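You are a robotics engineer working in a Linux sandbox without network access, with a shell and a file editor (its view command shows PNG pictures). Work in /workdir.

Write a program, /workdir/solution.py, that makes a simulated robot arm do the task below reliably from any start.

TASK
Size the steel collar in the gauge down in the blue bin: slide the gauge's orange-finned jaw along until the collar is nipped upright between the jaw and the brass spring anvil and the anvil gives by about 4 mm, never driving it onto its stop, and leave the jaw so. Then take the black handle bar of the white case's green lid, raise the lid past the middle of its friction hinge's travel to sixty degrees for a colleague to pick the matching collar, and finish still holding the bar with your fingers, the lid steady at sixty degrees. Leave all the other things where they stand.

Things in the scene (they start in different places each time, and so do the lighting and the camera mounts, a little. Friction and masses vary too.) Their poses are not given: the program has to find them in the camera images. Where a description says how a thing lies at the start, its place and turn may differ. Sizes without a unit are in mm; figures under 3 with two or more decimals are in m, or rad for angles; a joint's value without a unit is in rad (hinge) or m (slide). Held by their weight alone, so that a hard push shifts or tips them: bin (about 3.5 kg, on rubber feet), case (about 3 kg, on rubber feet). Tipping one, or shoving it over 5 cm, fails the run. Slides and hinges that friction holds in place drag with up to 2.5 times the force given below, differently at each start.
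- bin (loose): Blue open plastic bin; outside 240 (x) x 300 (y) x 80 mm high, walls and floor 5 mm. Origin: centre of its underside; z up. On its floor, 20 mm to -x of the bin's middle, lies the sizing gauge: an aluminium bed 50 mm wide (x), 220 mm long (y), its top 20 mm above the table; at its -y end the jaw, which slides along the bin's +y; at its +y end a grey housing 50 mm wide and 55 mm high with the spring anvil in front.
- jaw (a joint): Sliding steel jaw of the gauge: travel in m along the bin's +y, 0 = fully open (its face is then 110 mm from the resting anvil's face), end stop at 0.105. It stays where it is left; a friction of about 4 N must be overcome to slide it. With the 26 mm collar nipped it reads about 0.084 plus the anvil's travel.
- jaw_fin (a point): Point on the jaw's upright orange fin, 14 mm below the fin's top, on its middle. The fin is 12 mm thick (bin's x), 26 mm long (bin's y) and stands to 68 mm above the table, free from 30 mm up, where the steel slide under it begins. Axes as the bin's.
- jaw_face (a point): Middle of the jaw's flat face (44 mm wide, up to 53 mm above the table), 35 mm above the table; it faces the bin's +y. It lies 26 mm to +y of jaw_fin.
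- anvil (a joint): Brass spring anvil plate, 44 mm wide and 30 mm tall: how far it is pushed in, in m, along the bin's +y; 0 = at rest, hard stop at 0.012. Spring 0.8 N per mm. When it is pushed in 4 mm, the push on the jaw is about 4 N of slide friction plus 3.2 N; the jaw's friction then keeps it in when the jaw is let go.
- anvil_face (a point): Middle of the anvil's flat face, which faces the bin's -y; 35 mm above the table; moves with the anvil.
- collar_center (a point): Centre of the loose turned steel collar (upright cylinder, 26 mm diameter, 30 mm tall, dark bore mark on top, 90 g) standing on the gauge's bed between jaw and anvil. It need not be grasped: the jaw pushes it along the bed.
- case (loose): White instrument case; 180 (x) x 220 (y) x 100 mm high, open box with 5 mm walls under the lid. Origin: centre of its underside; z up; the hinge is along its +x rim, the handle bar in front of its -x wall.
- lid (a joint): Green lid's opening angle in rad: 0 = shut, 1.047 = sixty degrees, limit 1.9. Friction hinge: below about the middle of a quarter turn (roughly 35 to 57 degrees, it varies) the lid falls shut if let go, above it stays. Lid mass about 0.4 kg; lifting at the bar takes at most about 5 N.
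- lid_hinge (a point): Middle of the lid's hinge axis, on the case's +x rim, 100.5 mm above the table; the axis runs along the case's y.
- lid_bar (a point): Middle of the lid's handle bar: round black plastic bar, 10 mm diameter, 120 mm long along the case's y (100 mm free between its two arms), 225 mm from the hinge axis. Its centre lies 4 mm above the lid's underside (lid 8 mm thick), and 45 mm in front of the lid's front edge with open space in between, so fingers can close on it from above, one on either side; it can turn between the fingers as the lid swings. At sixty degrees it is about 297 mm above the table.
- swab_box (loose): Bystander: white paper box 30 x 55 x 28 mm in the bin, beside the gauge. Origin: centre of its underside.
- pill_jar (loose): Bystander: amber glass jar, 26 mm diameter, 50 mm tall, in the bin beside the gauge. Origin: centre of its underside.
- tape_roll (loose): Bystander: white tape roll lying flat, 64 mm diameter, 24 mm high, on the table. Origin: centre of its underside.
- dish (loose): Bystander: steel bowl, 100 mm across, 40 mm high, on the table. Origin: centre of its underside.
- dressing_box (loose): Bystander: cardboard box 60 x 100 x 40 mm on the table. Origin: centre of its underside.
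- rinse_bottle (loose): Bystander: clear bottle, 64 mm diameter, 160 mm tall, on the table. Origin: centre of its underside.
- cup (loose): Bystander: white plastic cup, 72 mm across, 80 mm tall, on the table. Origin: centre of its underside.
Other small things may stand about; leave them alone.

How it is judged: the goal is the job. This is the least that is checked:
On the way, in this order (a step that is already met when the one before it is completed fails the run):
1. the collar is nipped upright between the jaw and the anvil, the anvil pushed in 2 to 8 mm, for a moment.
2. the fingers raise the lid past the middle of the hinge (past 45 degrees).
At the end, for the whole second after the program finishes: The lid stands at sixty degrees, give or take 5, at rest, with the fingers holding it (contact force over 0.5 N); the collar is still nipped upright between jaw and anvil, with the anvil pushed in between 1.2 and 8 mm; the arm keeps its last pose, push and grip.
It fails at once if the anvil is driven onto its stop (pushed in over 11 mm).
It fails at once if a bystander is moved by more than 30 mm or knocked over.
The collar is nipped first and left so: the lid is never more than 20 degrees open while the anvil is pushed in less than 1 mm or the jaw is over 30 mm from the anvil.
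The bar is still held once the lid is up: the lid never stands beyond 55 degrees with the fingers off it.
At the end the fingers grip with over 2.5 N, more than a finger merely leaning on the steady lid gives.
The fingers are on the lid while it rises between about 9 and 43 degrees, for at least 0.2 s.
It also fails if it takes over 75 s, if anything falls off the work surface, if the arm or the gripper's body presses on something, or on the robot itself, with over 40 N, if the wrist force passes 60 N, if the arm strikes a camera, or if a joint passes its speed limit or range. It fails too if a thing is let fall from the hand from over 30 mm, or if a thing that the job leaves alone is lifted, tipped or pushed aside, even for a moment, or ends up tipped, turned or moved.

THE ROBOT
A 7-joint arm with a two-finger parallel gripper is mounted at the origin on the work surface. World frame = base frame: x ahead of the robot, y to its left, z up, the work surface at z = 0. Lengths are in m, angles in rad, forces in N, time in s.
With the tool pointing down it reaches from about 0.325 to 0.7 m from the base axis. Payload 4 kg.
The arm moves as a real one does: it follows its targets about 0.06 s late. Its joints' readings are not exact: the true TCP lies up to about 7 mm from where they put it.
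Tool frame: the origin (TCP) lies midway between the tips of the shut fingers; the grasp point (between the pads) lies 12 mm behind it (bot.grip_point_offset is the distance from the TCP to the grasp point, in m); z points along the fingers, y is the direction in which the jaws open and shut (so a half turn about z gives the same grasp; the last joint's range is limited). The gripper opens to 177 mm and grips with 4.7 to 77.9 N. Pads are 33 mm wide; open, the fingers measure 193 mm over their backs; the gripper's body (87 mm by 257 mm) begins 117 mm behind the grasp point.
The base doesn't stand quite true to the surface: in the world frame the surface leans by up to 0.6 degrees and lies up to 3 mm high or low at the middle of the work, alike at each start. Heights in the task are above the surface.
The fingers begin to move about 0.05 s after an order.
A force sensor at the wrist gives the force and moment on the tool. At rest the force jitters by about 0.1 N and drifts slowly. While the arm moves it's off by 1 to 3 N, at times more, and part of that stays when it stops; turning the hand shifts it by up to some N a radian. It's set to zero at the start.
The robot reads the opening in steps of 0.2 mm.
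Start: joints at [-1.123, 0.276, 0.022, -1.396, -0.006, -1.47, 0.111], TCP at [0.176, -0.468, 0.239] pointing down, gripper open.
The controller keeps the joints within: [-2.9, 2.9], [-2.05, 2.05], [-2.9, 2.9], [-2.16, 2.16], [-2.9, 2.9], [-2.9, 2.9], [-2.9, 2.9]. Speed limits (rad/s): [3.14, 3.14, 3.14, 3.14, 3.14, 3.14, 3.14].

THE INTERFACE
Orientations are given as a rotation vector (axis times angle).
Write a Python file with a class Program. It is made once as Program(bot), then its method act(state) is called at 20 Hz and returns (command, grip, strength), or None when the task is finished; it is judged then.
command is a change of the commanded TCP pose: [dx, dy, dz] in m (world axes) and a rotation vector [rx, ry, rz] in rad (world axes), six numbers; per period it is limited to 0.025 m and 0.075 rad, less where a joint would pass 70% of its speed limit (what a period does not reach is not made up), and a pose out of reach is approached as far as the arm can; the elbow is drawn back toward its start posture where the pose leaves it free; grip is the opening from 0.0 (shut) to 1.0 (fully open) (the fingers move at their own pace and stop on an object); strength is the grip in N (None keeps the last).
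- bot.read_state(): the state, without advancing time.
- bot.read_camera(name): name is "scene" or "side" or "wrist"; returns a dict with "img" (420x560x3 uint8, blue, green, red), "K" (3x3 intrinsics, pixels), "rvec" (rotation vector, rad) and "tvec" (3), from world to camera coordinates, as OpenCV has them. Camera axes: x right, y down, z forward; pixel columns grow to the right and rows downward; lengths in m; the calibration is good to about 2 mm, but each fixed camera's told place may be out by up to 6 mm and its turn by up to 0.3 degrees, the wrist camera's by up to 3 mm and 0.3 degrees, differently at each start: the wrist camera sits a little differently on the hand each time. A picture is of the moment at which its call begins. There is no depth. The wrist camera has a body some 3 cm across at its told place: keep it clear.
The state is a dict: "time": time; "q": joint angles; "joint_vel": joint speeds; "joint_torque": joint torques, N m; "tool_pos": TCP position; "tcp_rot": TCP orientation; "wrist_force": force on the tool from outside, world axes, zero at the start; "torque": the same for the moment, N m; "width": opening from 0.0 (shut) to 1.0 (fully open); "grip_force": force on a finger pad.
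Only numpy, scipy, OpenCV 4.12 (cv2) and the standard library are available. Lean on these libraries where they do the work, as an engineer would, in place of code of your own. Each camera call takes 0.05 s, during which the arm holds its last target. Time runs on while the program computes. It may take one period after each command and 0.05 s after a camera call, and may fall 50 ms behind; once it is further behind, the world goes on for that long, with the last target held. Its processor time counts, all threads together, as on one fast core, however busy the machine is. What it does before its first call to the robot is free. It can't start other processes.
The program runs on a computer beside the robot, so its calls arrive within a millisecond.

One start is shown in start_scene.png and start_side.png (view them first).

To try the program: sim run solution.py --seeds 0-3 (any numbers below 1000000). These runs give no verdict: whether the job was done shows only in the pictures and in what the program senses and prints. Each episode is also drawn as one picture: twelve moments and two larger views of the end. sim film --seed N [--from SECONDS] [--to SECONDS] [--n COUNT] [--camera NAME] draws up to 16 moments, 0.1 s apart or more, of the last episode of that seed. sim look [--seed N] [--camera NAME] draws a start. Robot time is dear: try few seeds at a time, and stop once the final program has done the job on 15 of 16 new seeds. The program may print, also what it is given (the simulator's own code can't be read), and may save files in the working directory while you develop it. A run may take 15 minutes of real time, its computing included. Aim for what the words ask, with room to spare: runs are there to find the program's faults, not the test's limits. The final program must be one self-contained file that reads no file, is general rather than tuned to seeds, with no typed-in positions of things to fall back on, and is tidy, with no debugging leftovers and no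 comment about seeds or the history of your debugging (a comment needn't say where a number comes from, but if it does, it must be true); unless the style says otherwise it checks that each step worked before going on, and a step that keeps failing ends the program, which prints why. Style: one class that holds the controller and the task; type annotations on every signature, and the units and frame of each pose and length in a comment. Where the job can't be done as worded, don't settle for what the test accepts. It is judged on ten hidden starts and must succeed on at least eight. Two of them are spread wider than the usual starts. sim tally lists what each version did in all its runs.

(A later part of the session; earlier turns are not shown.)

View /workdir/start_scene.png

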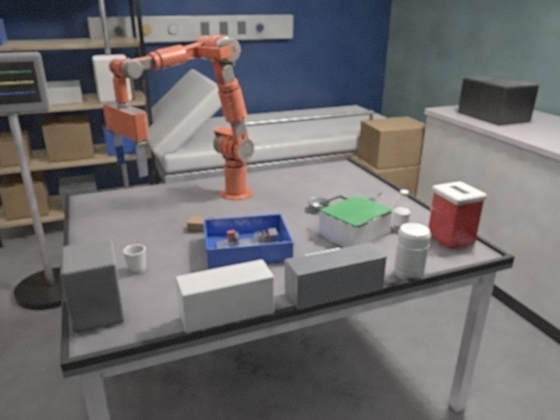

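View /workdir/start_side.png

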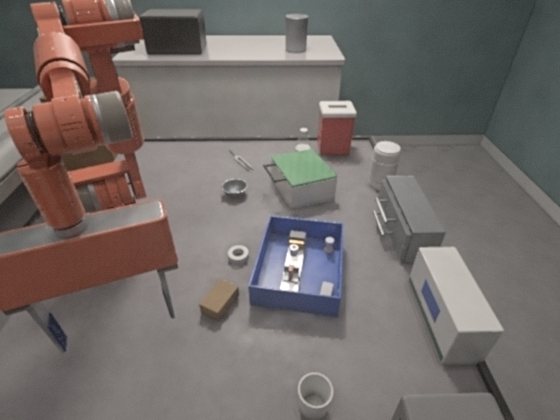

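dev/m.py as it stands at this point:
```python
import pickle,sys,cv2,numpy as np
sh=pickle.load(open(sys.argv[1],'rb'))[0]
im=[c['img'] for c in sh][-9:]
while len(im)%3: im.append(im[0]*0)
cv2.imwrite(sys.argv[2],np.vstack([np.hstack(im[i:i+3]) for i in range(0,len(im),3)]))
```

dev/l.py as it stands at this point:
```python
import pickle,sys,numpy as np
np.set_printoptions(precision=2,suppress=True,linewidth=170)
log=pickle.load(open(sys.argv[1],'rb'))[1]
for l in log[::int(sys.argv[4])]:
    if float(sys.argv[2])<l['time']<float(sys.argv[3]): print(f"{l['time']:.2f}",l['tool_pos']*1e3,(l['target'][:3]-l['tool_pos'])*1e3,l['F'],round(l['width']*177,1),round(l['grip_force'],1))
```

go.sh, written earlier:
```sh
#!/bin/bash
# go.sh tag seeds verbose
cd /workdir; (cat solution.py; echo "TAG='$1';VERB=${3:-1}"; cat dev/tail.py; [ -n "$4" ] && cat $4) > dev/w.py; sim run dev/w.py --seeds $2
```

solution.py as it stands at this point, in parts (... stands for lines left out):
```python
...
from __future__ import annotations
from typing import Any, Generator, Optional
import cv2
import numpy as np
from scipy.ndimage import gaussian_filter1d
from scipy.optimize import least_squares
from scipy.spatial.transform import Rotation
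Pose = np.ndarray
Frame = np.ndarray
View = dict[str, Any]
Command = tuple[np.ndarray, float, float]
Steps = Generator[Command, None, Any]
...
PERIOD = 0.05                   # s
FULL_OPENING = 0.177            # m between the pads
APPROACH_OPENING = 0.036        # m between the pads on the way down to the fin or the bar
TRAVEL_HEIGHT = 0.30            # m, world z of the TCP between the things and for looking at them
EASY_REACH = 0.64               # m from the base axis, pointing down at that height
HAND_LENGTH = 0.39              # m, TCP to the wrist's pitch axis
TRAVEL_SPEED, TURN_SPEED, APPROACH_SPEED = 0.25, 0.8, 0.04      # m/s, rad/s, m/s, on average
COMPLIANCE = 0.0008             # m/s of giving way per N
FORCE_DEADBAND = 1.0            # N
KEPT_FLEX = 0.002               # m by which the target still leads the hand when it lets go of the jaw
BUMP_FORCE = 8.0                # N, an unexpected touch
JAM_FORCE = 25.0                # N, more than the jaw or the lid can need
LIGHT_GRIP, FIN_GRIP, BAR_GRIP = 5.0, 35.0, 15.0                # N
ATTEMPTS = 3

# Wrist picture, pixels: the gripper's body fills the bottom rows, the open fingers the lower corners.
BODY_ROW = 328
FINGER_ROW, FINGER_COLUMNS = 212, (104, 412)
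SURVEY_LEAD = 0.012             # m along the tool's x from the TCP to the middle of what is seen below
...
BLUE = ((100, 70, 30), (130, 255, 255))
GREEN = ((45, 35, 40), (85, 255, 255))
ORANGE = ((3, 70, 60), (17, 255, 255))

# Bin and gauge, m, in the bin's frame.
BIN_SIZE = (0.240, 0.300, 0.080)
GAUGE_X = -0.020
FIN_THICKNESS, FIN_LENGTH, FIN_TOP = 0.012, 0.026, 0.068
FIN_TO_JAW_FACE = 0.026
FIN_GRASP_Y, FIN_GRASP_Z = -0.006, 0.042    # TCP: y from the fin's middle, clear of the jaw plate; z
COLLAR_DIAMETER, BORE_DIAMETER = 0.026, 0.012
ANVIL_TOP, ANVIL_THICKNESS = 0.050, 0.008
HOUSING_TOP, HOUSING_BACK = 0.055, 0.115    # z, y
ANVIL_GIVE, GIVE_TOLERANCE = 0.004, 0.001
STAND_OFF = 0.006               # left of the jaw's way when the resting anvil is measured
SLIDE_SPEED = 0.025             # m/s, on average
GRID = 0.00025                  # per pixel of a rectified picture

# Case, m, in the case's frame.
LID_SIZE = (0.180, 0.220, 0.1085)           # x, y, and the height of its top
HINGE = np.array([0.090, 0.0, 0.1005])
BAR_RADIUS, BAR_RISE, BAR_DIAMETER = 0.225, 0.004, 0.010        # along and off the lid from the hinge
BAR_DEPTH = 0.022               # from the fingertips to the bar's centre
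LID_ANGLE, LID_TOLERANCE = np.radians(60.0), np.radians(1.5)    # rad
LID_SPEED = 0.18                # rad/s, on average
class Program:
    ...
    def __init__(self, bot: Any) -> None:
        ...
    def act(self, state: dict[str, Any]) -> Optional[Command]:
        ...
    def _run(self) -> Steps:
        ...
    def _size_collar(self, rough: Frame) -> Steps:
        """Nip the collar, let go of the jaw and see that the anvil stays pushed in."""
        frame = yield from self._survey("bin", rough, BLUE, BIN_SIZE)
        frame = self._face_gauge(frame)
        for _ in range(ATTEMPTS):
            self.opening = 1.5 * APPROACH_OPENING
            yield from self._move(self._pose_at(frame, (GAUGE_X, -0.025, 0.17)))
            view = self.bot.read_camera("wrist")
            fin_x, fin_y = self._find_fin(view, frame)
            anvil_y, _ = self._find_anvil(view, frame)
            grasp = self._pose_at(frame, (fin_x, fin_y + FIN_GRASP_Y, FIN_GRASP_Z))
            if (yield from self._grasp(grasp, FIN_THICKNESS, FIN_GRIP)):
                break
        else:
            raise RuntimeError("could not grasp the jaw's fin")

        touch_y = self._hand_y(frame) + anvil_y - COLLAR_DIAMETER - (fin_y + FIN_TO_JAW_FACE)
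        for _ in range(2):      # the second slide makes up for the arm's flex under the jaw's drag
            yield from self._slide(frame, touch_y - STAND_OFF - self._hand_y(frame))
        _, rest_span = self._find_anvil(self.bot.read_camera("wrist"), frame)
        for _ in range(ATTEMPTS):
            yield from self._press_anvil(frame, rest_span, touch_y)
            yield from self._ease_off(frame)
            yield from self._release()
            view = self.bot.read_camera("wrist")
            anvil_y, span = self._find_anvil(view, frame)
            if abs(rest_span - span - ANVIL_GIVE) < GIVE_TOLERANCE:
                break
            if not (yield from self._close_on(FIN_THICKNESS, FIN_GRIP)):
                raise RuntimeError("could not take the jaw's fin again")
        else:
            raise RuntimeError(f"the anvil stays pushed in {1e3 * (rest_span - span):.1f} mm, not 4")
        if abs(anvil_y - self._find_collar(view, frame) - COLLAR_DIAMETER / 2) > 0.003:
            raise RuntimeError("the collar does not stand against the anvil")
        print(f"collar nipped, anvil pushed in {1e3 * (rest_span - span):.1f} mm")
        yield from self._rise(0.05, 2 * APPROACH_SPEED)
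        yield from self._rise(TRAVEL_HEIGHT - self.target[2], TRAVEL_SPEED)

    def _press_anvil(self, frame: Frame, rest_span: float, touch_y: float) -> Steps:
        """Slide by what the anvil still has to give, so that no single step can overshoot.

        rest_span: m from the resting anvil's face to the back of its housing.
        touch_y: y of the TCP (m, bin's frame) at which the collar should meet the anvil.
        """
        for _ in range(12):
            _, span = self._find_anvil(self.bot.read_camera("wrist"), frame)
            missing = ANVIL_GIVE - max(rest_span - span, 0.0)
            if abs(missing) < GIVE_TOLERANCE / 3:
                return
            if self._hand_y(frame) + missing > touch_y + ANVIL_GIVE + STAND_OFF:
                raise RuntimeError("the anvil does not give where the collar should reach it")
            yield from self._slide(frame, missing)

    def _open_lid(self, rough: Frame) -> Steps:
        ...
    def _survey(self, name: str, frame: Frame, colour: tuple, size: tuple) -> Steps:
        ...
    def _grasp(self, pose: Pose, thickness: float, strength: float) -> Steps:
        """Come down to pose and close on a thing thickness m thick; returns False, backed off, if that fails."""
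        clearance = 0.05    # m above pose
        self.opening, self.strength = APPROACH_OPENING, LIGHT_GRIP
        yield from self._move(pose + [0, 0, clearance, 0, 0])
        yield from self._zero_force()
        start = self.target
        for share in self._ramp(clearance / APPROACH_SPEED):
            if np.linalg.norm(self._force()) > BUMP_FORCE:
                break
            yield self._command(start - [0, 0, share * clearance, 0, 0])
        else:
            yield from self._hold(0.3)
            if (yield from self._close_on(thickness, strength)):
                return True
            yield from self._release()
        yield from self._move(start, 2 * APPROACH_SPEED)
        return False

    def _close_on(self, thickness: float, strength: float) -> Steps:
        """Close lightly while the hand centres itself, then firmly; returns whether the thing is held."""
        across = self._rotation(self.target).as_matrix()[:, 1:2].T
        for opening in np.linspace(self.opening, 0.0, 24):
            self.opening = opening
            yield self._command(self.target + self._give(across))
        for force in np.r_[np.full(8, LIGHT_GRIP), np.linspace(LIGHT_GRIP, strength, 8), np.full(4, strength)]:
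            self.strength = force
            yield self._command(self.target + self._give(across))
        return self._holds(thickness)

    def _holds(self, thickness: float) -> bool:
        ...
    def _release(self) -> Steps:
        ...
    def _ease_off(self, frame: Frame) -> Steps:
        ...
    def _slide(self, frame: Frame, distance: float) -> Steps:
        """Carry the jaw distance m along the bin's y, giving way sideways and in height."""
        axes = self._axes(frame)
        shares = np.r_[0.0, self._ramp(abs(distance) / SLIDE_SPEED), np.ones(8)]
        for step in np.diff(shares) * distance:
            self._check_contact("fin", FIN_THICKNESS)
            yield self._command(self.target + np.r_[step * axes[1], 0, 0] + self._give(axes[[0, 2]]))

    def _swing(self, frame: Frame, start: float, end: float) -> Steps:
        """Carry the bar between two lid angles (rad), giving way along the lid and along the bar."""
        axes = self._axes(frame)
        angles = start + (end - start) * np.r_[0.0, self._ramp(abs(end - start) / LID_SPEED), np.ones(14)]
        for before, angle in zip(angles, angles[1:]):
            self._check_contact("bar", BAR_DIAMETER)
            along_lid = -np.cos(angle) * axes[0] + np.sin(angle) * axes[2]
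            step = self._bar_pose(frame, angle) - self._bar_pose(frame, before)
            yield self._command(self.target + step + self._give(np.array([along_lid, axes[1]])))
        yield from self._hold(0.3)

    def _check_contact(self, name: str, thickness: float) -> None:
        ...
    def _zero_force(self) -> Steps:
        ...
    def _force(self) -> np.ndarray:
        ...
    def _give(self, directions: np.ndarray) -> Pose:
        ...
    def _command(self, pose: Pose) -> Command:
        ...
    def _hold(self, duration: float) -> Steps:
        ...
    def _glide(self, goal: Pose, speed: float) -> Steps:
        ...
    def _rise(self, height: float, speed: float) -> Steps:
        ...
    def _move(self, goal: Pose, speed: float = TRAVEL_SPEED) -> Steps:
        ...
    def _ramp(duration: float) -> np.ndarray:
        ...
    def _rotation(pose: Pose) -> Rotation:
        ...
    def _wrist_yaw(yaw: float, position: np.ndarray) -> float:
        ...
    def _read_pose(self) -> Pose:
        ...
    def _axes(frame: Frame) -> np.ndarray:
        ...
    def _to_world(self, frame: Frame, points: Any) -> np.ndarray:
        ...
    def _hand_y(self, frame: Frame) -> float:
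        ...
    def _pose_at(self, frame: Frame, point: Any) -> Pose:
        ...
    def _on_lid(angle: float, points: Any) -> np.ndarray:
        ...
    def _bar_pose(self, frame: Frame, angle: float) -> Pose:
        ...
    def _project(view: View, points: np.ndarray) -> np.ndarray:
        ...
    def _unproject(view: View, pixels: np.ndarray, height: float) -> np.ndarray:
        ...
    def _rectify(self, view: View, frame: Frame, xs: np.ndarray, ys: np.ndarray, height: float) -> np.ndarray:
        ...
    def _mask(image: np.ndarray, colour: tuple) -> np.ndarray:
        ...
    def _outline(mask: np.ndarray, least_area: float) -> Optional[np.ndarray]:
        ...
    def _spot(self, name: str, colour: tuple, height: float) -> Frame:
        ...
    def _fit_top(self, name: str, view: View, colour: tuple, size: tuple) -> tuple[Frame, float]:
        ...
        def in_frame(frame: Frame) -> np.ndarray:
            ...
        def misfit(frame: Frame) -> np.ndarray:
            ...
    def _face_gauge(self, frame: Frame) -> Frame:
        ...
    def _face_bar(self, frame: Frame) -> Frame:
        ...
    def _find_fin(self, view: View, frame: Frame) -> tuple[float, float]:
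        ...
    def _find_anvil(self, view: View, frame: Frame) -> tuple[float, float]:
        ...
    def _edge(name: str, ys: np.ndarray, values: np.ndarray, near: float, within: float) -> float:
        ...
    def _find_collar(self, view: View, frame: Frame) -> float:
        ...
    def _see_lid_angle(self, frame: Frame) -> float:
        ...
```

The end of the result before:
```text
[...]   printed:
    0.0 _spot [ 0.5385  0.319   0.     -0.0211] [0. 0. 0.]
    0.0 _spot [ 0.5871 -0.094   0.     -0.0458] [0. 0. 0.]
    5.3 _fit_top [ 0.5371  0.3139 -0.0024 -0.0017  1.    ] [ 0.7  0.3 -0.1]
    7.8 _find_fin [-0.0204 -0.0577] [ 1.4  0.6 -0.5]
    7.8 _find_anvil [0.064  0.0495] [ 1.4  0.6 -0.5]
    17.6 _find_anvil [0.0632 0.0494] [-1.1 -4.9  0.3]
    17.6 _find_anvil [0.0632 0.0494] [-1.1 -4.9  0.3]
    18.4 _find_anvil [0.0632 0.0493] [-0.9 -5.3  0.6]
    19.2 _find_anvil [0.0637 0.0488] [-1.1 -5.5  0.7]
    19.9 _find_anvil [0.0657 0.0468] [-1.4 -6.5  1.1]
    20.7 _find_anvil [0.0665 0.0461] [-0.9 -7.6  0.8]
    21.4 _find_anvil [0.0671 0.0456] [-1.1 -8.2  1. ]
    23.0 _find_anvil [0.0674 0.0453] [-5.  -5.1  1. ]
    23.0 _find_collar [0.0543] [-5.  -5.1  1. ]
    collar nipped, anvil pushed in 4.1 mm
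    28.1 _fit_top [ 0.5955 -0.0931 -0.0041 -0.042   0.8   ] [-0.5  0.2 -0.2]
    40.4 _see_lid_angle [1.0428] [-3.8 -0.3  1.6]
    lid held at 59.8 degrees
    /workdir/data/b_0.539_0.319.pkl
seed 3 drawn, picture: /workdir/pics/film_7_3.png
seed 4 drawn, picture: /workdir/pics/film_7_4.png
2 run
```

```bash
cd /workdir; python3 dev/m.py data/b_0.539_0.319.pkl data/m0.png; python3 dev/l.py data/b_0.539_0.319.pkl 21 24.5 1;python3 dev/l.py data/b_0.539_0.319.pkl 30 42 4
```

View /workdir/data/m0.png

View /workdir/pics/film_7_4.png

```text
21.05 [517.03 324.89  40.13] [-2.23  9.21 -0.23] [-1.3  -8.03  0.94] 11.7 35.0
21.10 [517.03 324.94  40.13] [-2.25  9.16 -0.23] [-1.44 -7.91  1.21] 11.7 35.0
21.15 [517.02 324.96  40.12] [-2.26  9.14 -0.21] [-1.49 -8.08  1.29] 11.7 35.0
21.20 [517.02 324.93  40.13] [-2.27  9.16 -0.21] [-1.42 -8.07  0.97] 11.7 35.0
21.25 [517.02 324.95  40.12] [-2.29  9.15 -0.21] [-1.39 -8.04  1.12] 11.7 35.0
21.30 [517.01 324.98  40.11] [-2.29  9.12 -0.19] [-1.37 -8.1   1.01] 11.7 35.0
21.35 [517.01 324.98  40.12] [-2.3   9.12 -0.21] [-1.22 -8.12  0.95] 11.7 35.0
21.40 [517.02 324.97  40.11] [-2.32  9.13 -0.19] [-1.28 -8.11  0.88] 11.7 35.0
21.45 [517.02 324.99  40.13] [-2.33  8.63 -0.21] [-1.14 -8.17  0.96] 11.7 35.0
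21.55 [517.01 324.99  40.12] [-2.32  7.33 -0.2 ] [-1.09 -8.    0.95] 11.7 35.0
21.60 [517.03 324.98  40.13] [-2.35  5.57 -0.21] [-1.25 -8.1   1.03] 11.7 35.0
21.65 [517.02 324.98  40.12] [-2.37  3.79 -0.19] [-1.35 -7.45  1.3 ] 11.7 35.0
21.70 [517.03 324.92  40.03] [-2.41  2.55  0.08] [-1.85 -4.62  5.54] 11.7 35.0
21.75 [517.02 324.91  40.02] [-2.4   2.08  0.25] [-1.07 -3.45  4.97] 11.7 35.0
21.80 [517.03 324.89  40.02] [-2.42  2.11  0.39] [-0.22 -2.79  4.31] 11.7 35.0
21.85 [517.02 324.87  40.02] [-2.4   2.12  0.47] [ 0.27 -2.3   3.24] 11.7 35.0
21.90 [516.99 324.9   40.02] [-2.37  2.09  0.53] [ 1.01 -2.23  2.57] 11.7 35.0
21.95 [516.97 324.93  40.04] [-2.32  2.06  0.56] [ 1.77 -3.33  2.16] 11.7 35.0
22.00 [516.97 324.93  40.05] [-2.25  2.07  0.57] [ 2.53 -3.41  1.36] 11.7 35.0
22.05 [516.96 324.92  40.05] [-2.18  2.07  0.57] [ 2.89 -3.5   0.79] 11.7 35.0
22.10 [516.98 324.92  40.06] [-2.11  2.07  0.56] [ 2.92 -3.82  0.24] 11.7 35.0
22.15 [516.98 324.92  40.06] [-2.04  2.07  0.56] [ 2.89 -3.71  0.26] 11.7 35.0
22.20 [516.97 324.94  40.06] [-2.03  2.06  0.56] [ 2.65 -3.72  0.41] 11.7 35.0
22.25 [516.95 324.9   40.03] [-2.01  2.1   0.59] [ 2.83 -3.26  0.11] 11.9 5.0
22.30 [515.04 327.93  39.68] [-0.1  -0.94  0.94] [ 2.03 -2.75 -1.4 ] 16.3 0.0
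22.35 [511.45 328.79  39.46] [ 3.5  -1.8   1.15] [-4.57 -6.9   4.4 ] 24.2 3.9
22.40 [509.65 328.79  38.98] [ 5.29 -1.8   1.64] [-4.43 -5.77  2.75] 31.6 3.4
22.45 [510.01 328.74  38.89] [ 4.93 -1.75  1.73] [-0.27 -2.7  -1.23] 34.5 2.1
22.50 [509.57 328.78  38.81] [ 5.38 -1.79  1.8 ] [-4.   -5.18  1.74] 35.4 3.1
22.55 [509.54 328.76  38.84] [ 5.4  -1.77  1.78] [-4.95 -5.21  1.4 ] 35.8 2.8
22.60 [509.5  328.76  38.82] [ 5.44 -1.76  1.8 ] [-5.04 -5.24  0.97] 35.8 2.7
22.65 [509.49 328.77  38.81] [ 5.45 -1.77  1.81] [-5.1  -5.13  0.75] 36.0 2.7
22.70 [509.5  328.76  38.81] [ 5.45 -1.77  1.81] [-5.16 -5.09  1.06] 36.0 2.7
22.75 [509.5  328.77  38.81] [ 5.44 -1.77  1.8 ] [-5.16 -5.14  1.08] 36.0 2.7
22.80 [509.48 328.77  38.81] [ 5.46 -1.77  1.8 ] [-5.21 -5.2   1.15] 36.0 2.7
22.85 [509.49 328.78  38.81] [ 5.45 -1.78  1.81] [-5.21 -5.14  1.01] 36.0 2.7
22.90 [509.5  328.76  38.81] [ 5.44 -1.77  1.8 ] [-5.09 -5.13  1.08] 36.0 2.7
22.95 [509.5  328.76  38.82] [ 5.44 -1.77  1.8 ] [-5.03 -5.11  1.01] 36.0 2.7
23.00 [509.51 328.76  38.82] [ 5.44 -1.77  2.52] [-5.01 -5.12  0.96] 36.0 2.7
23.10 [509.5  328.78  38.8 ] [ 5.44 -1.78  4.68] [-5.07 -5.17  1.02] 36.0 2.7
23.15 [509.41 328.75  38.93] [ 5.53 -1.76  7.97] [-2.84 -4.4  -2.51] 36.0 2.3
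23.20 [509.27 328.7   39.7 ] [ 5.67 -1.71 11.71] [ 0.19 -2.07 -4.09] 36.0 1.4
23.25 [508.96 328.73  42.68] [ 5.98 -1.74 14.07] [-1.02 -2.01 -3.4 ] 36.0 1.4
23.30 [509.54 328.76  47.69] [ 5.4  -1.77 14.91] [-0.73 -1.79 -3.32] 36.0 1.5
23.35 [510.38 329.03  53.83] [ 4.56 -2.03 14.79] [ 0.01 -0.6  -2.14] 36.0 0.8
23.40 [512.47 330.81  61.26] [ 2.47 -3.82 13.22] [-0.29 -0.02 -0.72] 36.0 0.0
23.45 [514.26 332.48  68.54] [ 0.68 -5.49 11.28] [0.67 1.25 0.6 ] 36.0 0.0
23.50 [513.94 332.45  74.88] [ 1.   -5.45  9.44] [-0.48  0.14  0.32] 36.0 0.0
23.55 [513.5  332.49  80.34] [ 1.44 -5.5   7.41] [-0.9   1.37 -0.42] 36.0 0.0
23.60 [513.68 331.86  84.9 ] [ 1.27 -4.86  4.99] [-0.6   0.34 -0.32] 36.0 0.0
23.65 [514.18 330.68  88.34] [ 0.77 -3.69  2.27] [-0.5  -0.12  0.22] 36.0 0.0
23.70 [514.5  329.84  90.42] [ 0.44 -2.84  1.98] [-0.32  0.12  0.93] 36.0 0.0
23.75 [514.5  329.08  91.26] [ 0.44 -2.09  6.43] [-0.28  0.43  0.13] 36.0 0.0
23.80 [514.   328.2   92.57] [ 0.94 -1.21 13.72] [ 0.12 -0.89 -0.75] 36.0 0.0
23.85 [513.55 327.55  96.97] [ 1.39 -0.56 20.97] [ 0.53 -0.02 -1.32] 36.0 0.0
23.90 [513.66 327.33 105.32] [ 1.28 -0.34 26.89] [ 1.25 -0.4  -1.92] 36.0 0.0
23.95 [513.91 327.29 116.98] [ 1.03 -0.3  31.66] [ 0.82 -1.8  -2.95] 36.0 0.0
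24.00 [514.12 327.38 131.34] [ 0.82 -0.38 35.31] [-0.24  0.11 -1.45] 36.0 0.0
24.05 [514.32 327.47 147.89] [ 0.62 -0.48 37.75] [2.94 2.22 0.46] 36.0 0.0
24.10 [514.51 327.58 166.11] [ 0.43 -0.59 38.86] [ 2.1   1.15 -0.04] 36.0 0.0
24.15 [514.72 327.69 185.35] [ 0.22 -0.7  38.61] [ 2.11  1.1  -0.61] 36.0 0.0
24.20 [514.89 327.78 204.87] [ 0.05 -0.79 37.1 ] [ 0.83  0.68 -0.93] 36.0 0.0
24.25 [515.06 327.83 224.08] [-0.11 -0.84 34.32] [ 0.81  0.93 -1.49] 36.0 0.0
24.30 [515.17 327.87 242.29] [-0.22 -0.87 30.39] [-0.15 -0.22  0.89] 36.0 0.0
24.35 [515.18 327.85 259.1 ] [-0.24 -0.86 25.22] [ 2.22 -1.09 -1.97] 36.0 0.0
24.40 [515.1  327.75 275.04] [-0.16 -0.76 17.89] [-0.31 -0.17 -0.12] 36.0 0.0
24.45 [515.16 327.6  288.1 ] [-0.21 -0.61 10.12] [0.76 0.09 0.38] 36.0 0.0
30.15 [461.64 -87.49 122.39] [-0.58 -0.19 -5.09] [-0.26  0.27  0.67] 36.0 0.0
30.35 [461.2  -87.47 111.25] [-0.14 -0.21 -5.78] [ 0.2   1.52 -0.29] 36.0 0.0
30.55 [461.01 -87.46  98.63] [ 0.05 -0.22 -5.36] [-0.52  0.14  0.01] 36.0 0.0
30.75 [460.95 -87.47  87.35] [ 0.11 -0.21 -3.67] [ 0.19 -0.21  1.43] 36.0 0.0
30.95 [460.94 -87.45  80.1 ] [ 0.12 -0.22 -1.  ] [0.91 0.36 0.04] 36.0 0.0
31.15 [461.   -87.49  78.38] [ 0.06 -0.19  0.53] [0.36 0.15 0.29] 36.0 0.0
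31.35 [460.97 -87.48  78.41] [ 0.09 -0.2   0.5 ] [ 0.37 -0.05  0.17] 36.0 0.0
31.55 [460.9  -87.46  78.4 ] [ 0.16 -0.22  0.51] [ 0.11 -0.12  0.21] 33.6 0.0
31.75 [460.8  -87.47  78.24] [ 0.26 -0.21  0.66] [ 0.18 -0.04  0.1 ] 27.5 0.0
31.95 [460.75 -87.47  78.22] [ 0.31 -0.21  0.68] [ 0.25 -0.14  0.28] 21.1 0.0
32.15 [460.72 -87.47  78.2 ] [ 0.34 -0.21  0.71] [ 0.1  -0.16  0.03] 14.9 0.0
32.35 [459.54 -87.41  78.14] [ 1.52 -0.27  0.77] [-0.42  0.4   0.52] 9.0 5.0
32.55 [459.56 -87.4   78.15] [ 1.48 -0.28  0.75] [-1.47  0.59  0.33] 9.0 5.0
32.75 [459.58 -87.43  78.14] [ 1.27 -0.24  0.76] [-2.56  0.87  1.4 ] 9.0 5.0
32.95 [459.61 -87.42  78.13] [ 0.82 -0.23  0.78] [-4.12  1.    2.18] 9.0 5.0
33.15 [459.63 -87.41  78.12] [ 0.16 -0.22  0.78] [-5.22  1.29  2.85] 8.8 9.3
33.35 [459.63 -87.42  78.06] [-0.46 -0.18  0.84] [-4.66  1.58  5.85] 8.8 15.0
33.55 [459.6  -87.42  77.98] [-1.02 -0.12  0.96] [-4.35  1.94  7.73] 8.8 15.0
33.75 [459.63 -87.42  78.07] [-1.44 -0.08  1.89] [-2.79  0.97  3.9 ] 8.8 15.0
33.95 [459.71 -87.41  78.98] [-1.47 -0.09  3.34] [-0.36 -0.18 -3.02] 8.8 15.0
34.15 [459.8  -87.42  82.17] [-1.25 -0.1   3.83] [ 3.03 -0.99 -3.9 ] 8.8 15.0
34.35 [460.02 -87.46  87.52] [-0.68 -0.12  3.41] [ 4.07 -1.67 -4.05] 8.8 15.0
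34.55 [460.42 -87.47  93.33] [ 0.01 -0.2   3.71] [ 4.45 -1.38 -3.46] 8.8 15.0
34.75 [461.08 -87.51 100.  ] [ 0.84 -0.22  4.25] [ 4.34 -0.84 -4.39] 8.8 15.0
34.95 [462.12 -87.61 107.66] [ 1.57 -0.22  4.81] [ 3.56 -0.74 -3.85] 8.8 15.0
35.15 [463.54 -87.71 116.16] [ 2.28 -0.22  5.43] [ 1.41 -0.26 -3.29] 8.8 15.0
35.35 [465.53 -87.85 125.66] [ 2.78 -0.18  5.85] [-0.04 -0.72 -4.71] 8.8 15.0
35.55 [468.21 -88.02 136.09] [ 3.14 -0.14  5.94] [ 0.15 -0.4  -3.16] 8.8 15.0
35.75 [471.51 -88.22 146.82] [ 3.62 -0.1   6.14] [-1.06  0.34 -2.92] 8.8 15.0
35.95 [475.55 -88.46 157.9 ] [ 4.01 -0.08  6.26] [-2.73 -1.84 -1.89] 8.8 15.0
36.15 [480.78 -88.74 170.08] [ 3.71 -0.04  5.45] [-4.51 -0.76 -1.39] 8.8 15.0
36.35 [486.98 -89.11 182.57] [3.17 0.1  4.21] [-4.53  0.16 -0.61] 8.8 15.0
36.55 [492.89 -89.42 193.1 ] [3.49 0.13 4.68] [-4.25 -0.68 -0.39] 8.8 15.0
36.75 [499.5  -89.79 203.52] [3.66 0.21 4.83] [-3.35 -1.   -0.26] 8.8 15.0
36.95 [506.52 -90.16 213.39] [3.88 0.27 4.93] [-4.58 -0.71  0.44] 8.8 15.2
37.15 [514.12 -90.56 222.85] [3.93 0.32 4.63] [-3.63 -0.53 -0.24] 8.8 15.1
37.35 [521.96 -90.94 231.55] [3.75 0.34 4.4 ] [-4.3  -1.04 -0.48] 8.8 15.2
37.55 [529.86 -91.28 239.41] [3.61 0.29 4.01] [-2.64 -1.44 -0.95] 8.8 15.2
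37.75 [537.52 -91.65 246.31] [3.53 0.26 3.63] [-0.86 -1.8  -1.04] 8.8 15.2
37.95 [544.82 -91.99 252.36] [3.37 0.09 3.23] [-1.71 -1.93 -1.74] 8.8 15.2
38.15 [551.6  -92.29 257.58] [ 3.16 -0.08  2.79] [-2.08 -2.17 -1.83] 8.8 15.3
38.35 [557.79 -92.56 261.92] [ 2.81 -0.25  2.37] [-0.95 -2.   -2.68] 8.8 15.3
38.55 [563.2  -92.81 265.46] [ 2.36 -0.3   1.96] [-1.58 -1.3  -2.25] 8.8 15.3
38.75 [567.63 -93.01 268.24] [ 1.92 -0.43  1.56] [-2.58 -1.19 -2.69] 8.8 15.2
38.95 [571.1  -93.18 270.26] [ 1.34 -0.52  1.22] [-2.05 -1.82 -2.16] 8.8 15.2
39.15 [573.44 -93.32 271.6 ] [ 0.76 -0.56  0.88] [-1.66 -1.44 -1.18] 8.8 15.2
39.35 [574.62 -93.37 272.24] [ 0.17 -0.61  0.57] [-2.23 -1.47 -1.23] 8.8 15.2
39.55 [574.8  -93.38 272.32] [-0.01 -0.67  0.48] [-2.36 -1.24 -0.81] 8.8 15.2
39.75 [574.85 -93.39 272.33] [-0.07 -0.68  0.49] [-2.83 -0.93 -0.26] 8.8 15.2
39.95 [574.93 -93.4  272.36] [-0.22 -0.67  0.59] [-3.39 -0.66  0.76] 8.8 15.2
40.15 [574.95 -93.42 272.37] [-0.31 -0.65  0.7 ] [-3.33 -0.65  1.16] 8.8 15.2
40.35 [574.97 -93.4  272.35] [-0.33 -0.66  0.72] [-3.78 -0.49  1.62] 8.8 15.2
```

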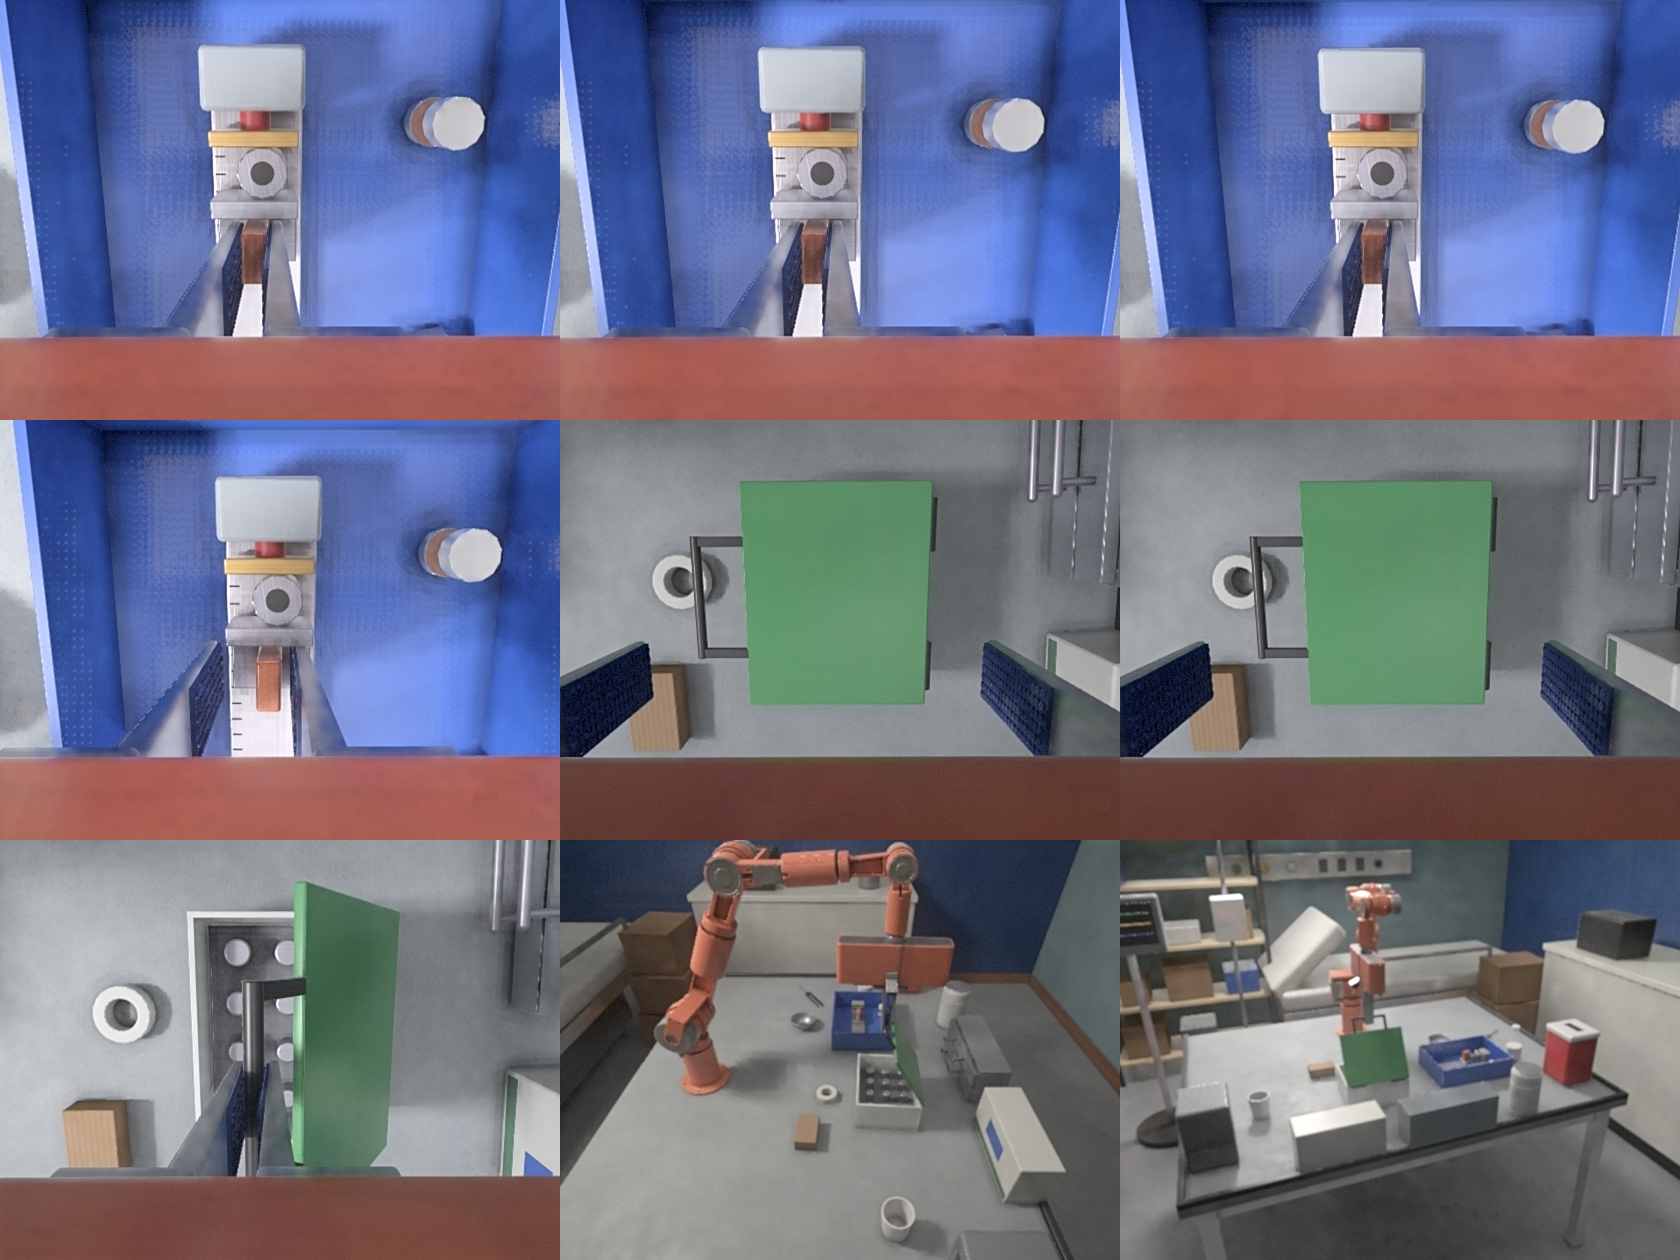

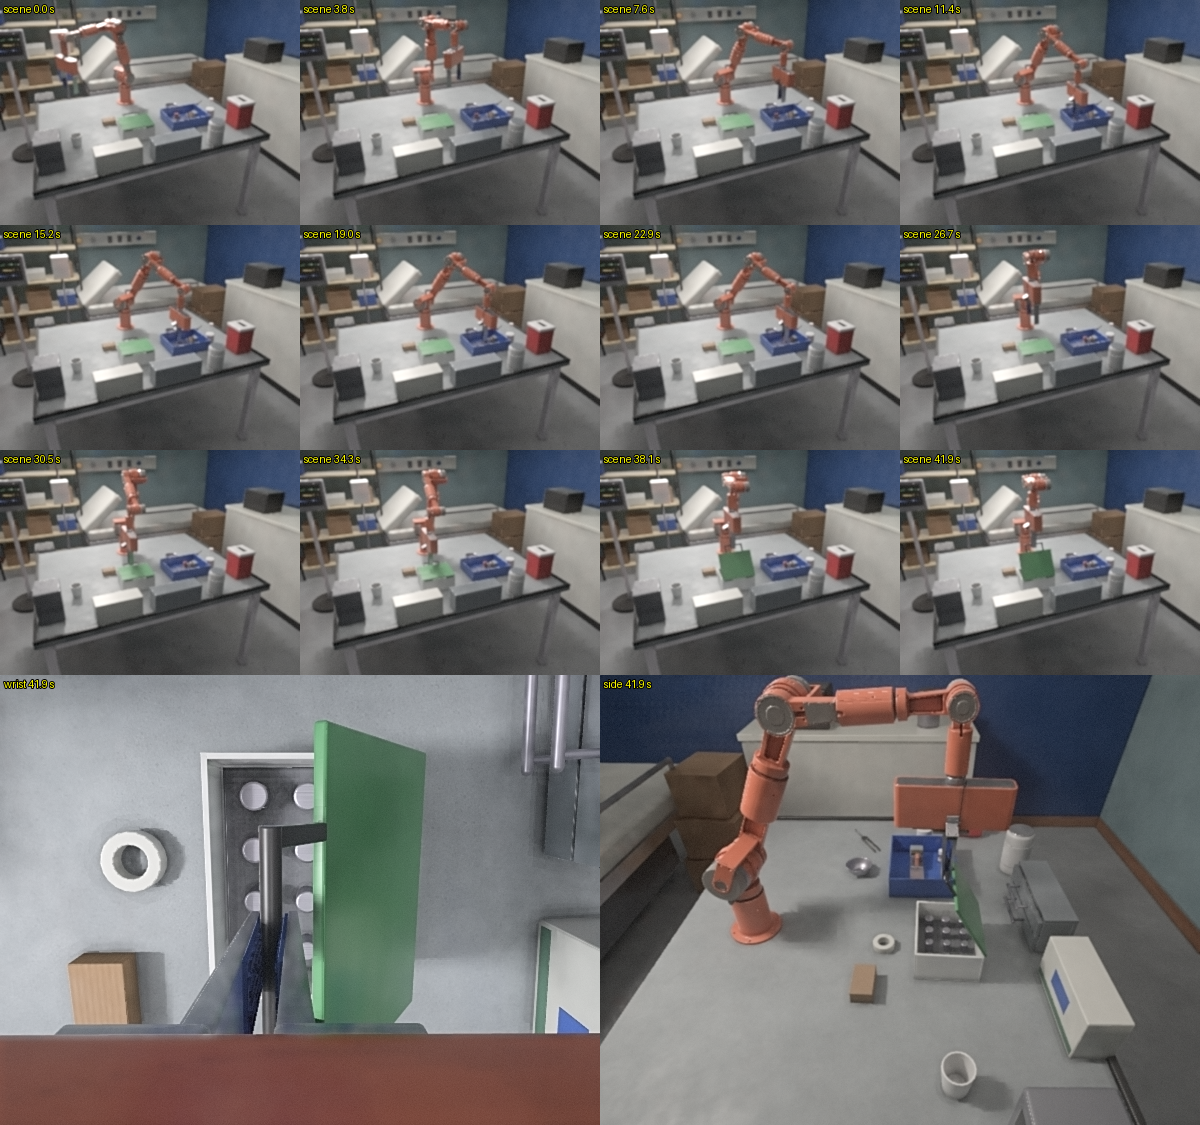

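```bash
cd /workdir; cat > dev/ed.py <<'E'
s=open('solution.py').read()
def rep(a,b):
    global s
    assert s.count(a)==1,a
    s=s.replace(a,b)
def between(a,b,new):
    global s
    i=s.index(a);j=s.index(b,i);s=s[:i]+new+s[j:]
def save(): open('solution.py','w').write(s)
E
python3 - <<'E'
exec(open('dev/ed.py').read())
between("        for _ in range(ATTEMPTS):\n            self.opening = 1.5","        for _ in range(ATTEMPTS):\n            yield from self._press",'''        for _ in range(ATTEMPTS):
            self.opening = 1.5 * APPROACH_OPENING
            yield from self._move(self._pose_at(frame, WHOLE_GAUGE_VIEW))
            fin_x, fin_y = self._find_fin(self.bot.read_camera("wrist"), frame)
            yield from self._move(self._pose_at(frame, ANVIL_VIEW), 3 * APPROACH_SPEED)
            anvil_y, rest_span = self._find_anvil(self.bot.read_camera("wrist"), frame)
            grasp = self._pose_at(frame, (fin_x, fin_y + FIN_GRASP_Y, FIN_GRASP_Z))
            if (yield from self._grasp(grasp, FIN_THICKNESS, FIN_GRIP)):
                break
        else:
            raise RuntimeError("could not grasp the jaw's fin")

        touch_y = self._hand_y(frame) + anvil_y - COLLAR_DIAMETER - (fin_y + FIN_TO_JAW_FACE)
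        for _ in range(2):      # the second slide makes up for the arm's flex under the jaw's drag
            yield from self._slide(frame, touch_y - self._hand_y(frame))
''')
rep("touch_y + ANVIL_GIVE + STAND_OFF","touch_y + ANVIL_GIVE + TOUCH_TOLERANCE")
between("STAND_OFF = ","SLIDE_SPEED",'''TOUCH_TOLERANCE = 0.005         # how much later than expected the collar may meet the anvil
WHOLE_GAUGE_VIEW = (GAUGE_X, -0.025, 0.17)  # TCP
ANVIL_VIEW = (GAUGE_X, 0.005, 0.095)        # TCP, with the camera straight above the anvil
''')
rep("-0.006, 0.042","-0.010, 0.042")
rep("KEPT_FLEX = 0.002 ","KEPT_FLEX = 0.001 ")
rep('''        across = self._rotation(self.target).as_matrix()[:, 1:2].T
''','')
s=s.replace("self._give(across)","self._give(np.eye(3))")
rep('''        yield from self._hold(0.3)

    def _check_contact''','''        yield from self._come_to_rest()
        self._check_contact("bar", BAR_DIAMETER)

    def _come_to_rest(self) -> Steps:
        """Hold the target until the TCP has stopped creeping, for 3 s at most."""
        for _ in range(5):
            before = self.state["tool_pos"]
            yield from self._hold(0.6)
            if np.linalg.norm(self.state["tool_pos"] - before) < 0.0002:
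                return

    def _check_contact''')
save()
E
cat > dev/after.py <<'E'
_P2=Program
class Program(_P2):
    def _run(s):
        yield from super()._run()
        P=[];F=[]
        for _ in range(30):
            yield s._command(s.target); P.append(s.state['tool_pos'])
        print('after: max speed mm/s',round(np.linalg.norm(np.diff(P,axis=0),axis=1).max()*2e4,1),'F',s._force().round(1),'grip',round(s.state['grip_force'],1))
    def _release(s):
        y=s.state['tool_pos'];f=s._force();m=0;d=0
        for c in super()._release():
            yield c; m=max(m,s.state['grip_force'] if s.state['width']>.1 else 0); d=max(d,np.linalg.norm(s.state['tool_pos']-y))
        print('release: F before',f.round(1),'jump',round(d*1e3,1),'pad',round(m,1))
E
dev/go.sh c 4-7 1 dev/after.py
```

```text
seed 4: ran (42.9 s, 0.1 s of it while the program computed)
  peaks (forces smoothed over 0.04 s; joint_speed as a share of its limit): {'wrist_N': 8.56, 'joint_speed': 0.45}
  printed:
    0.0 _spot [ 0.5385  0.319   0.     -0.0211] [0. 0. 0.]
    0.0 _spot [ 0.5871 -0.094   0.     -0.0458] [0. 0. 0.]
    5.3 _fit_top [ 0.5371  0.3139 -0.0024 -0.0017  1.    ] [ 0.7  0.3 -0.1]
    7.8 _find_fin [-0.0204 -0.0577] [ 1.4  0.6 -0.5]
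    9.7 _find_anvil [0.0635 0.0495] [0.8 0.1 0.4]
    18.3 _find_anvil [0.0632 0.0493] [-0.8 -5.5  0.4]
    19.1 _find_anvil [0.0646 0.048 ] [-1.  -6.6  1. ]
    19.8 _find_anvil [0.0661 0.0465] [-1.1 -7.5  1.3]
    20.6 _find_anvil [0.0668 0.0458] [-0.9 -8.3  1. ]
    21.3 _find_anvil [0.0672 0.0455] [-1.  -8.4  0.9]
    release: F before [ 2.3 -2.2 -1.5] jump 9.2 pad 0
    22.9 _find_anvil [0.0671 0.0455] [ 0.9 -0.2  0.1]
    22.9 _find_collar [0.0538] [ 0.9 -0.2  0.1]
    collar nipped, anvil pushed in 4.0 mm
    26.6 _fit_top [ 0.5956 -0.0932 -0.0038 -0.0411  0.9   ] [0.4 0.2 0.1]
    39.9 _see_lid_angle [1.0428] [-4.5  1.1  2.5]
    lid held at 59.8 degrees
    after: max speed mm/s 1.2 F [ 0.5  0.2 -1.4] grip 15.2
    /workdir/data/c_0.539_0.319.pkl
seed 5: ran (41.28 s, 0.07 s of it while the program computed)
  peaks (forces smoothed over 0.04 s; joint_speed as a share of its limit): {'wrist_N': 11.7, 'joint_speed': 0.49}
  printed:
    0.0 _spot [ 0.4737 -0.0979  0.     -0.3327] [0. 0. 0.]
    0.0 _spot [0.5779 0.307  0.     0.0368] [0. 0. 0.]
    6.4 _fit_top [ 0.4843 -0.1041 -0.0016 -0.3335  1.    ] [ 0.5 -0.5 -0.1]
    7.5 _find_fin [-0.0211 -0.0452] [ 0.  -1.2 -0.2]
    9.3 _find_anvil [0.0646 0.0498] [ 0.2 -0.8  0.2]
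    17.6 _find_anvil [0.0644 0.0496] [-3.2 -8.1  0.9]
    18.3 _find_anvil [0.0659 0.048 ] [-3.4 -8.8  1. ]
    19.1 _find_anvil [0.0672 0.0468] [ -3.9 -10.2   0.9]
    19.8 _find_anvil [0.0678 0.0462] [ -3.5 -10.7   1.2]
    20.6 _find_anvil [0.0678 0.0461] [ -3.8 -11.1   0.9]
    release: F before [ 0.1 -3.5 -1.4] jump 6.0 pad 1.5
    22.2 _find_anvil [0.0677 0.0462] [ 0.2 -0.   0.3]
    22.2 _find_collar [0.0545] [ 0.2 -0.   0.3]
    collar nipped, anvil pushed in 3.6 mm
    25.8 _fit_top [5.776e-01 2.984e-01 6.000e-04 3.890e-02 1.000e+00] [-0.4  0.2  0.5]
    38.2 _see_lid_angle [1.0472] [-5.3 -2.   2. ]
    lid held at 60.0 degrees
    after: max speed mm/s 0.7 F [-6.3 -2.3  3.7] grip 15.1
    /workdir/data/c_0.474_-0.098.pkl
seed 6: ran (44.85 s)
  peaks (forces smoothed over 0.04 s; joint_speed as a share of its limit): {'wrist_N': 12.13, 'joint_speed': 0.48}
  printed:
    0.0 _spot [0.5528 0.1507 0.     0.1218] [0. 0. 0.]
    0.0 _spot [ 0.5544 -0.2431  0.     -0.2614] [0. 0. 0.]
    5.5 _fit_top [5.423e-01 1.404e-01 3.000e-04 1.475e-01 1.000e+00] [-0.9 -0.8  0.7]
    8.0 _find_fin [-0.0206 -0.0682] [-0.3 -0.6  0.3]
    9.2 _find_anvil [0.0646 0.0497] [-0.7 -0.5  0.2]
    19.1 _find_anvil [0.0644 0.0497] [ 0.2 -8.8  0.6]
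    19.9 _find_anvil [0.0667 0.0474] [  0.3 -10.3   1. ]
    20.6 _find_anvil [0.0675 0.0466] [  0.5 -11.2   1. ]
    21.4 _find_anvil [0.0678 0.0463] [  0.5 -11.6   0.5]
    22.1 _find_anvil [0.0681 0.046 ] [  0.7 -11.8   0.6]
    release: F before [ 1.4 -2.7  1.4] jump 8.0 pad 0
    23.8 _find_anvil [0.0678 0.0462] [0.2 0.9 0.2]
    23.8 _find_collar [0.0545] [0.2 0.9 0.2]
    collar nipped, anvil pushed in 3.6 mm
    28.8 _fit_top [ 5.581e-01 -2.520e-01 -7.000e-04 -2.536e-01  1.000e+00] [ 0.3  0.2 -0.7]
    41.9 _see_lid_angle [1.0603] [-3.4  1.4  4.9]
    lid held at 60.8 degrees
    after: max speed mm/s 0.8 F [-3.4  1.4  4.9] grip 15.0
    /workdir/data/c_0.553_0.151.pkl
seed 7: ran (44.95 s)
  peaks (forces smoothed over 0.04 s; joint_speed as a share of its limit): {'wrist_N': 11.48, 'joint_speed': 0.44}
  printed:
    0.0 _spot [ 0.6101 -0.077   0.     -0.1479] [0. 0. 0.]
    0.0 _spot [ 0.5393  0.2303  0.     -0.0133] [0. 0. 0.]
    5.2 _fit_top [ 6.141e-01 -8.530e-02  1.000e-04 -1.271e-01  1.000e+00] [-0.7 -0.2  0.5]
    7.7 _find_fin [-0.0202 -0.0585] [-0.4  0.1  0.2]
    8.8 _find_anvil [0.0647 0.0495] [-0.5 -0.3 -0.1]
    19.1 _find_anvil [0.0647 0.0492] [-1.4 -8.4  0.2]
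    19.8 _find_anvil [0.066 0.048] [-1.2 -8.8 -0.5]
    20.6 _find_anvil [0.0675 0.0466] [ -0.9 -10.3  -1.4]
    21.3 _find_anvil [0.0679 0.0462] [ -0.9 -10.8  -2.1]
    22.1 _find_anvil [0.0682 0.0459] [ -0.8 -11.1  -2. ]
    22.8 _find_anvil [0.0683 0.0458] [ -0.6 -11.3  -1.3]
    release: F before [-0.6 -3.2  1.2] jump 8.3 pad 0
    24.6 _find_anvil [0.0682 0.0457] [-0.4 -0.6 -0.1]
    24.6 _find_collar [0.055] [-0.4 -0.6 -0.1]
    collar nipped, anvil pushed in 3.7 mm
    27.7 _fit_top [ 5.447e-01  2.206e-01  9.000e-04 -4.300e-03  1.000e+00] [-0.1 -0.5  0.1]
    42.0 _see_lid_angle [1.0559] [ 0.3 -0.7 -1.2]
    lid held at 60.5 degrees
    after: max speed mm/s 0.8 F [ 0.4 -1.2 -3.9] grip 15.3
    /workdir/data/c_0.610_-0.077.pkl
seed 4 drawn, picture: /workdir/pics/film_11_4.png
seed 5 drawn, picture: /workdir/pics/film_11_5.png
seed 6 drawn, picture: /workdir/pics/film_11_6.png
seed 7 drawn, picture: /workdir/pics/film_11_7.png
4 run
```

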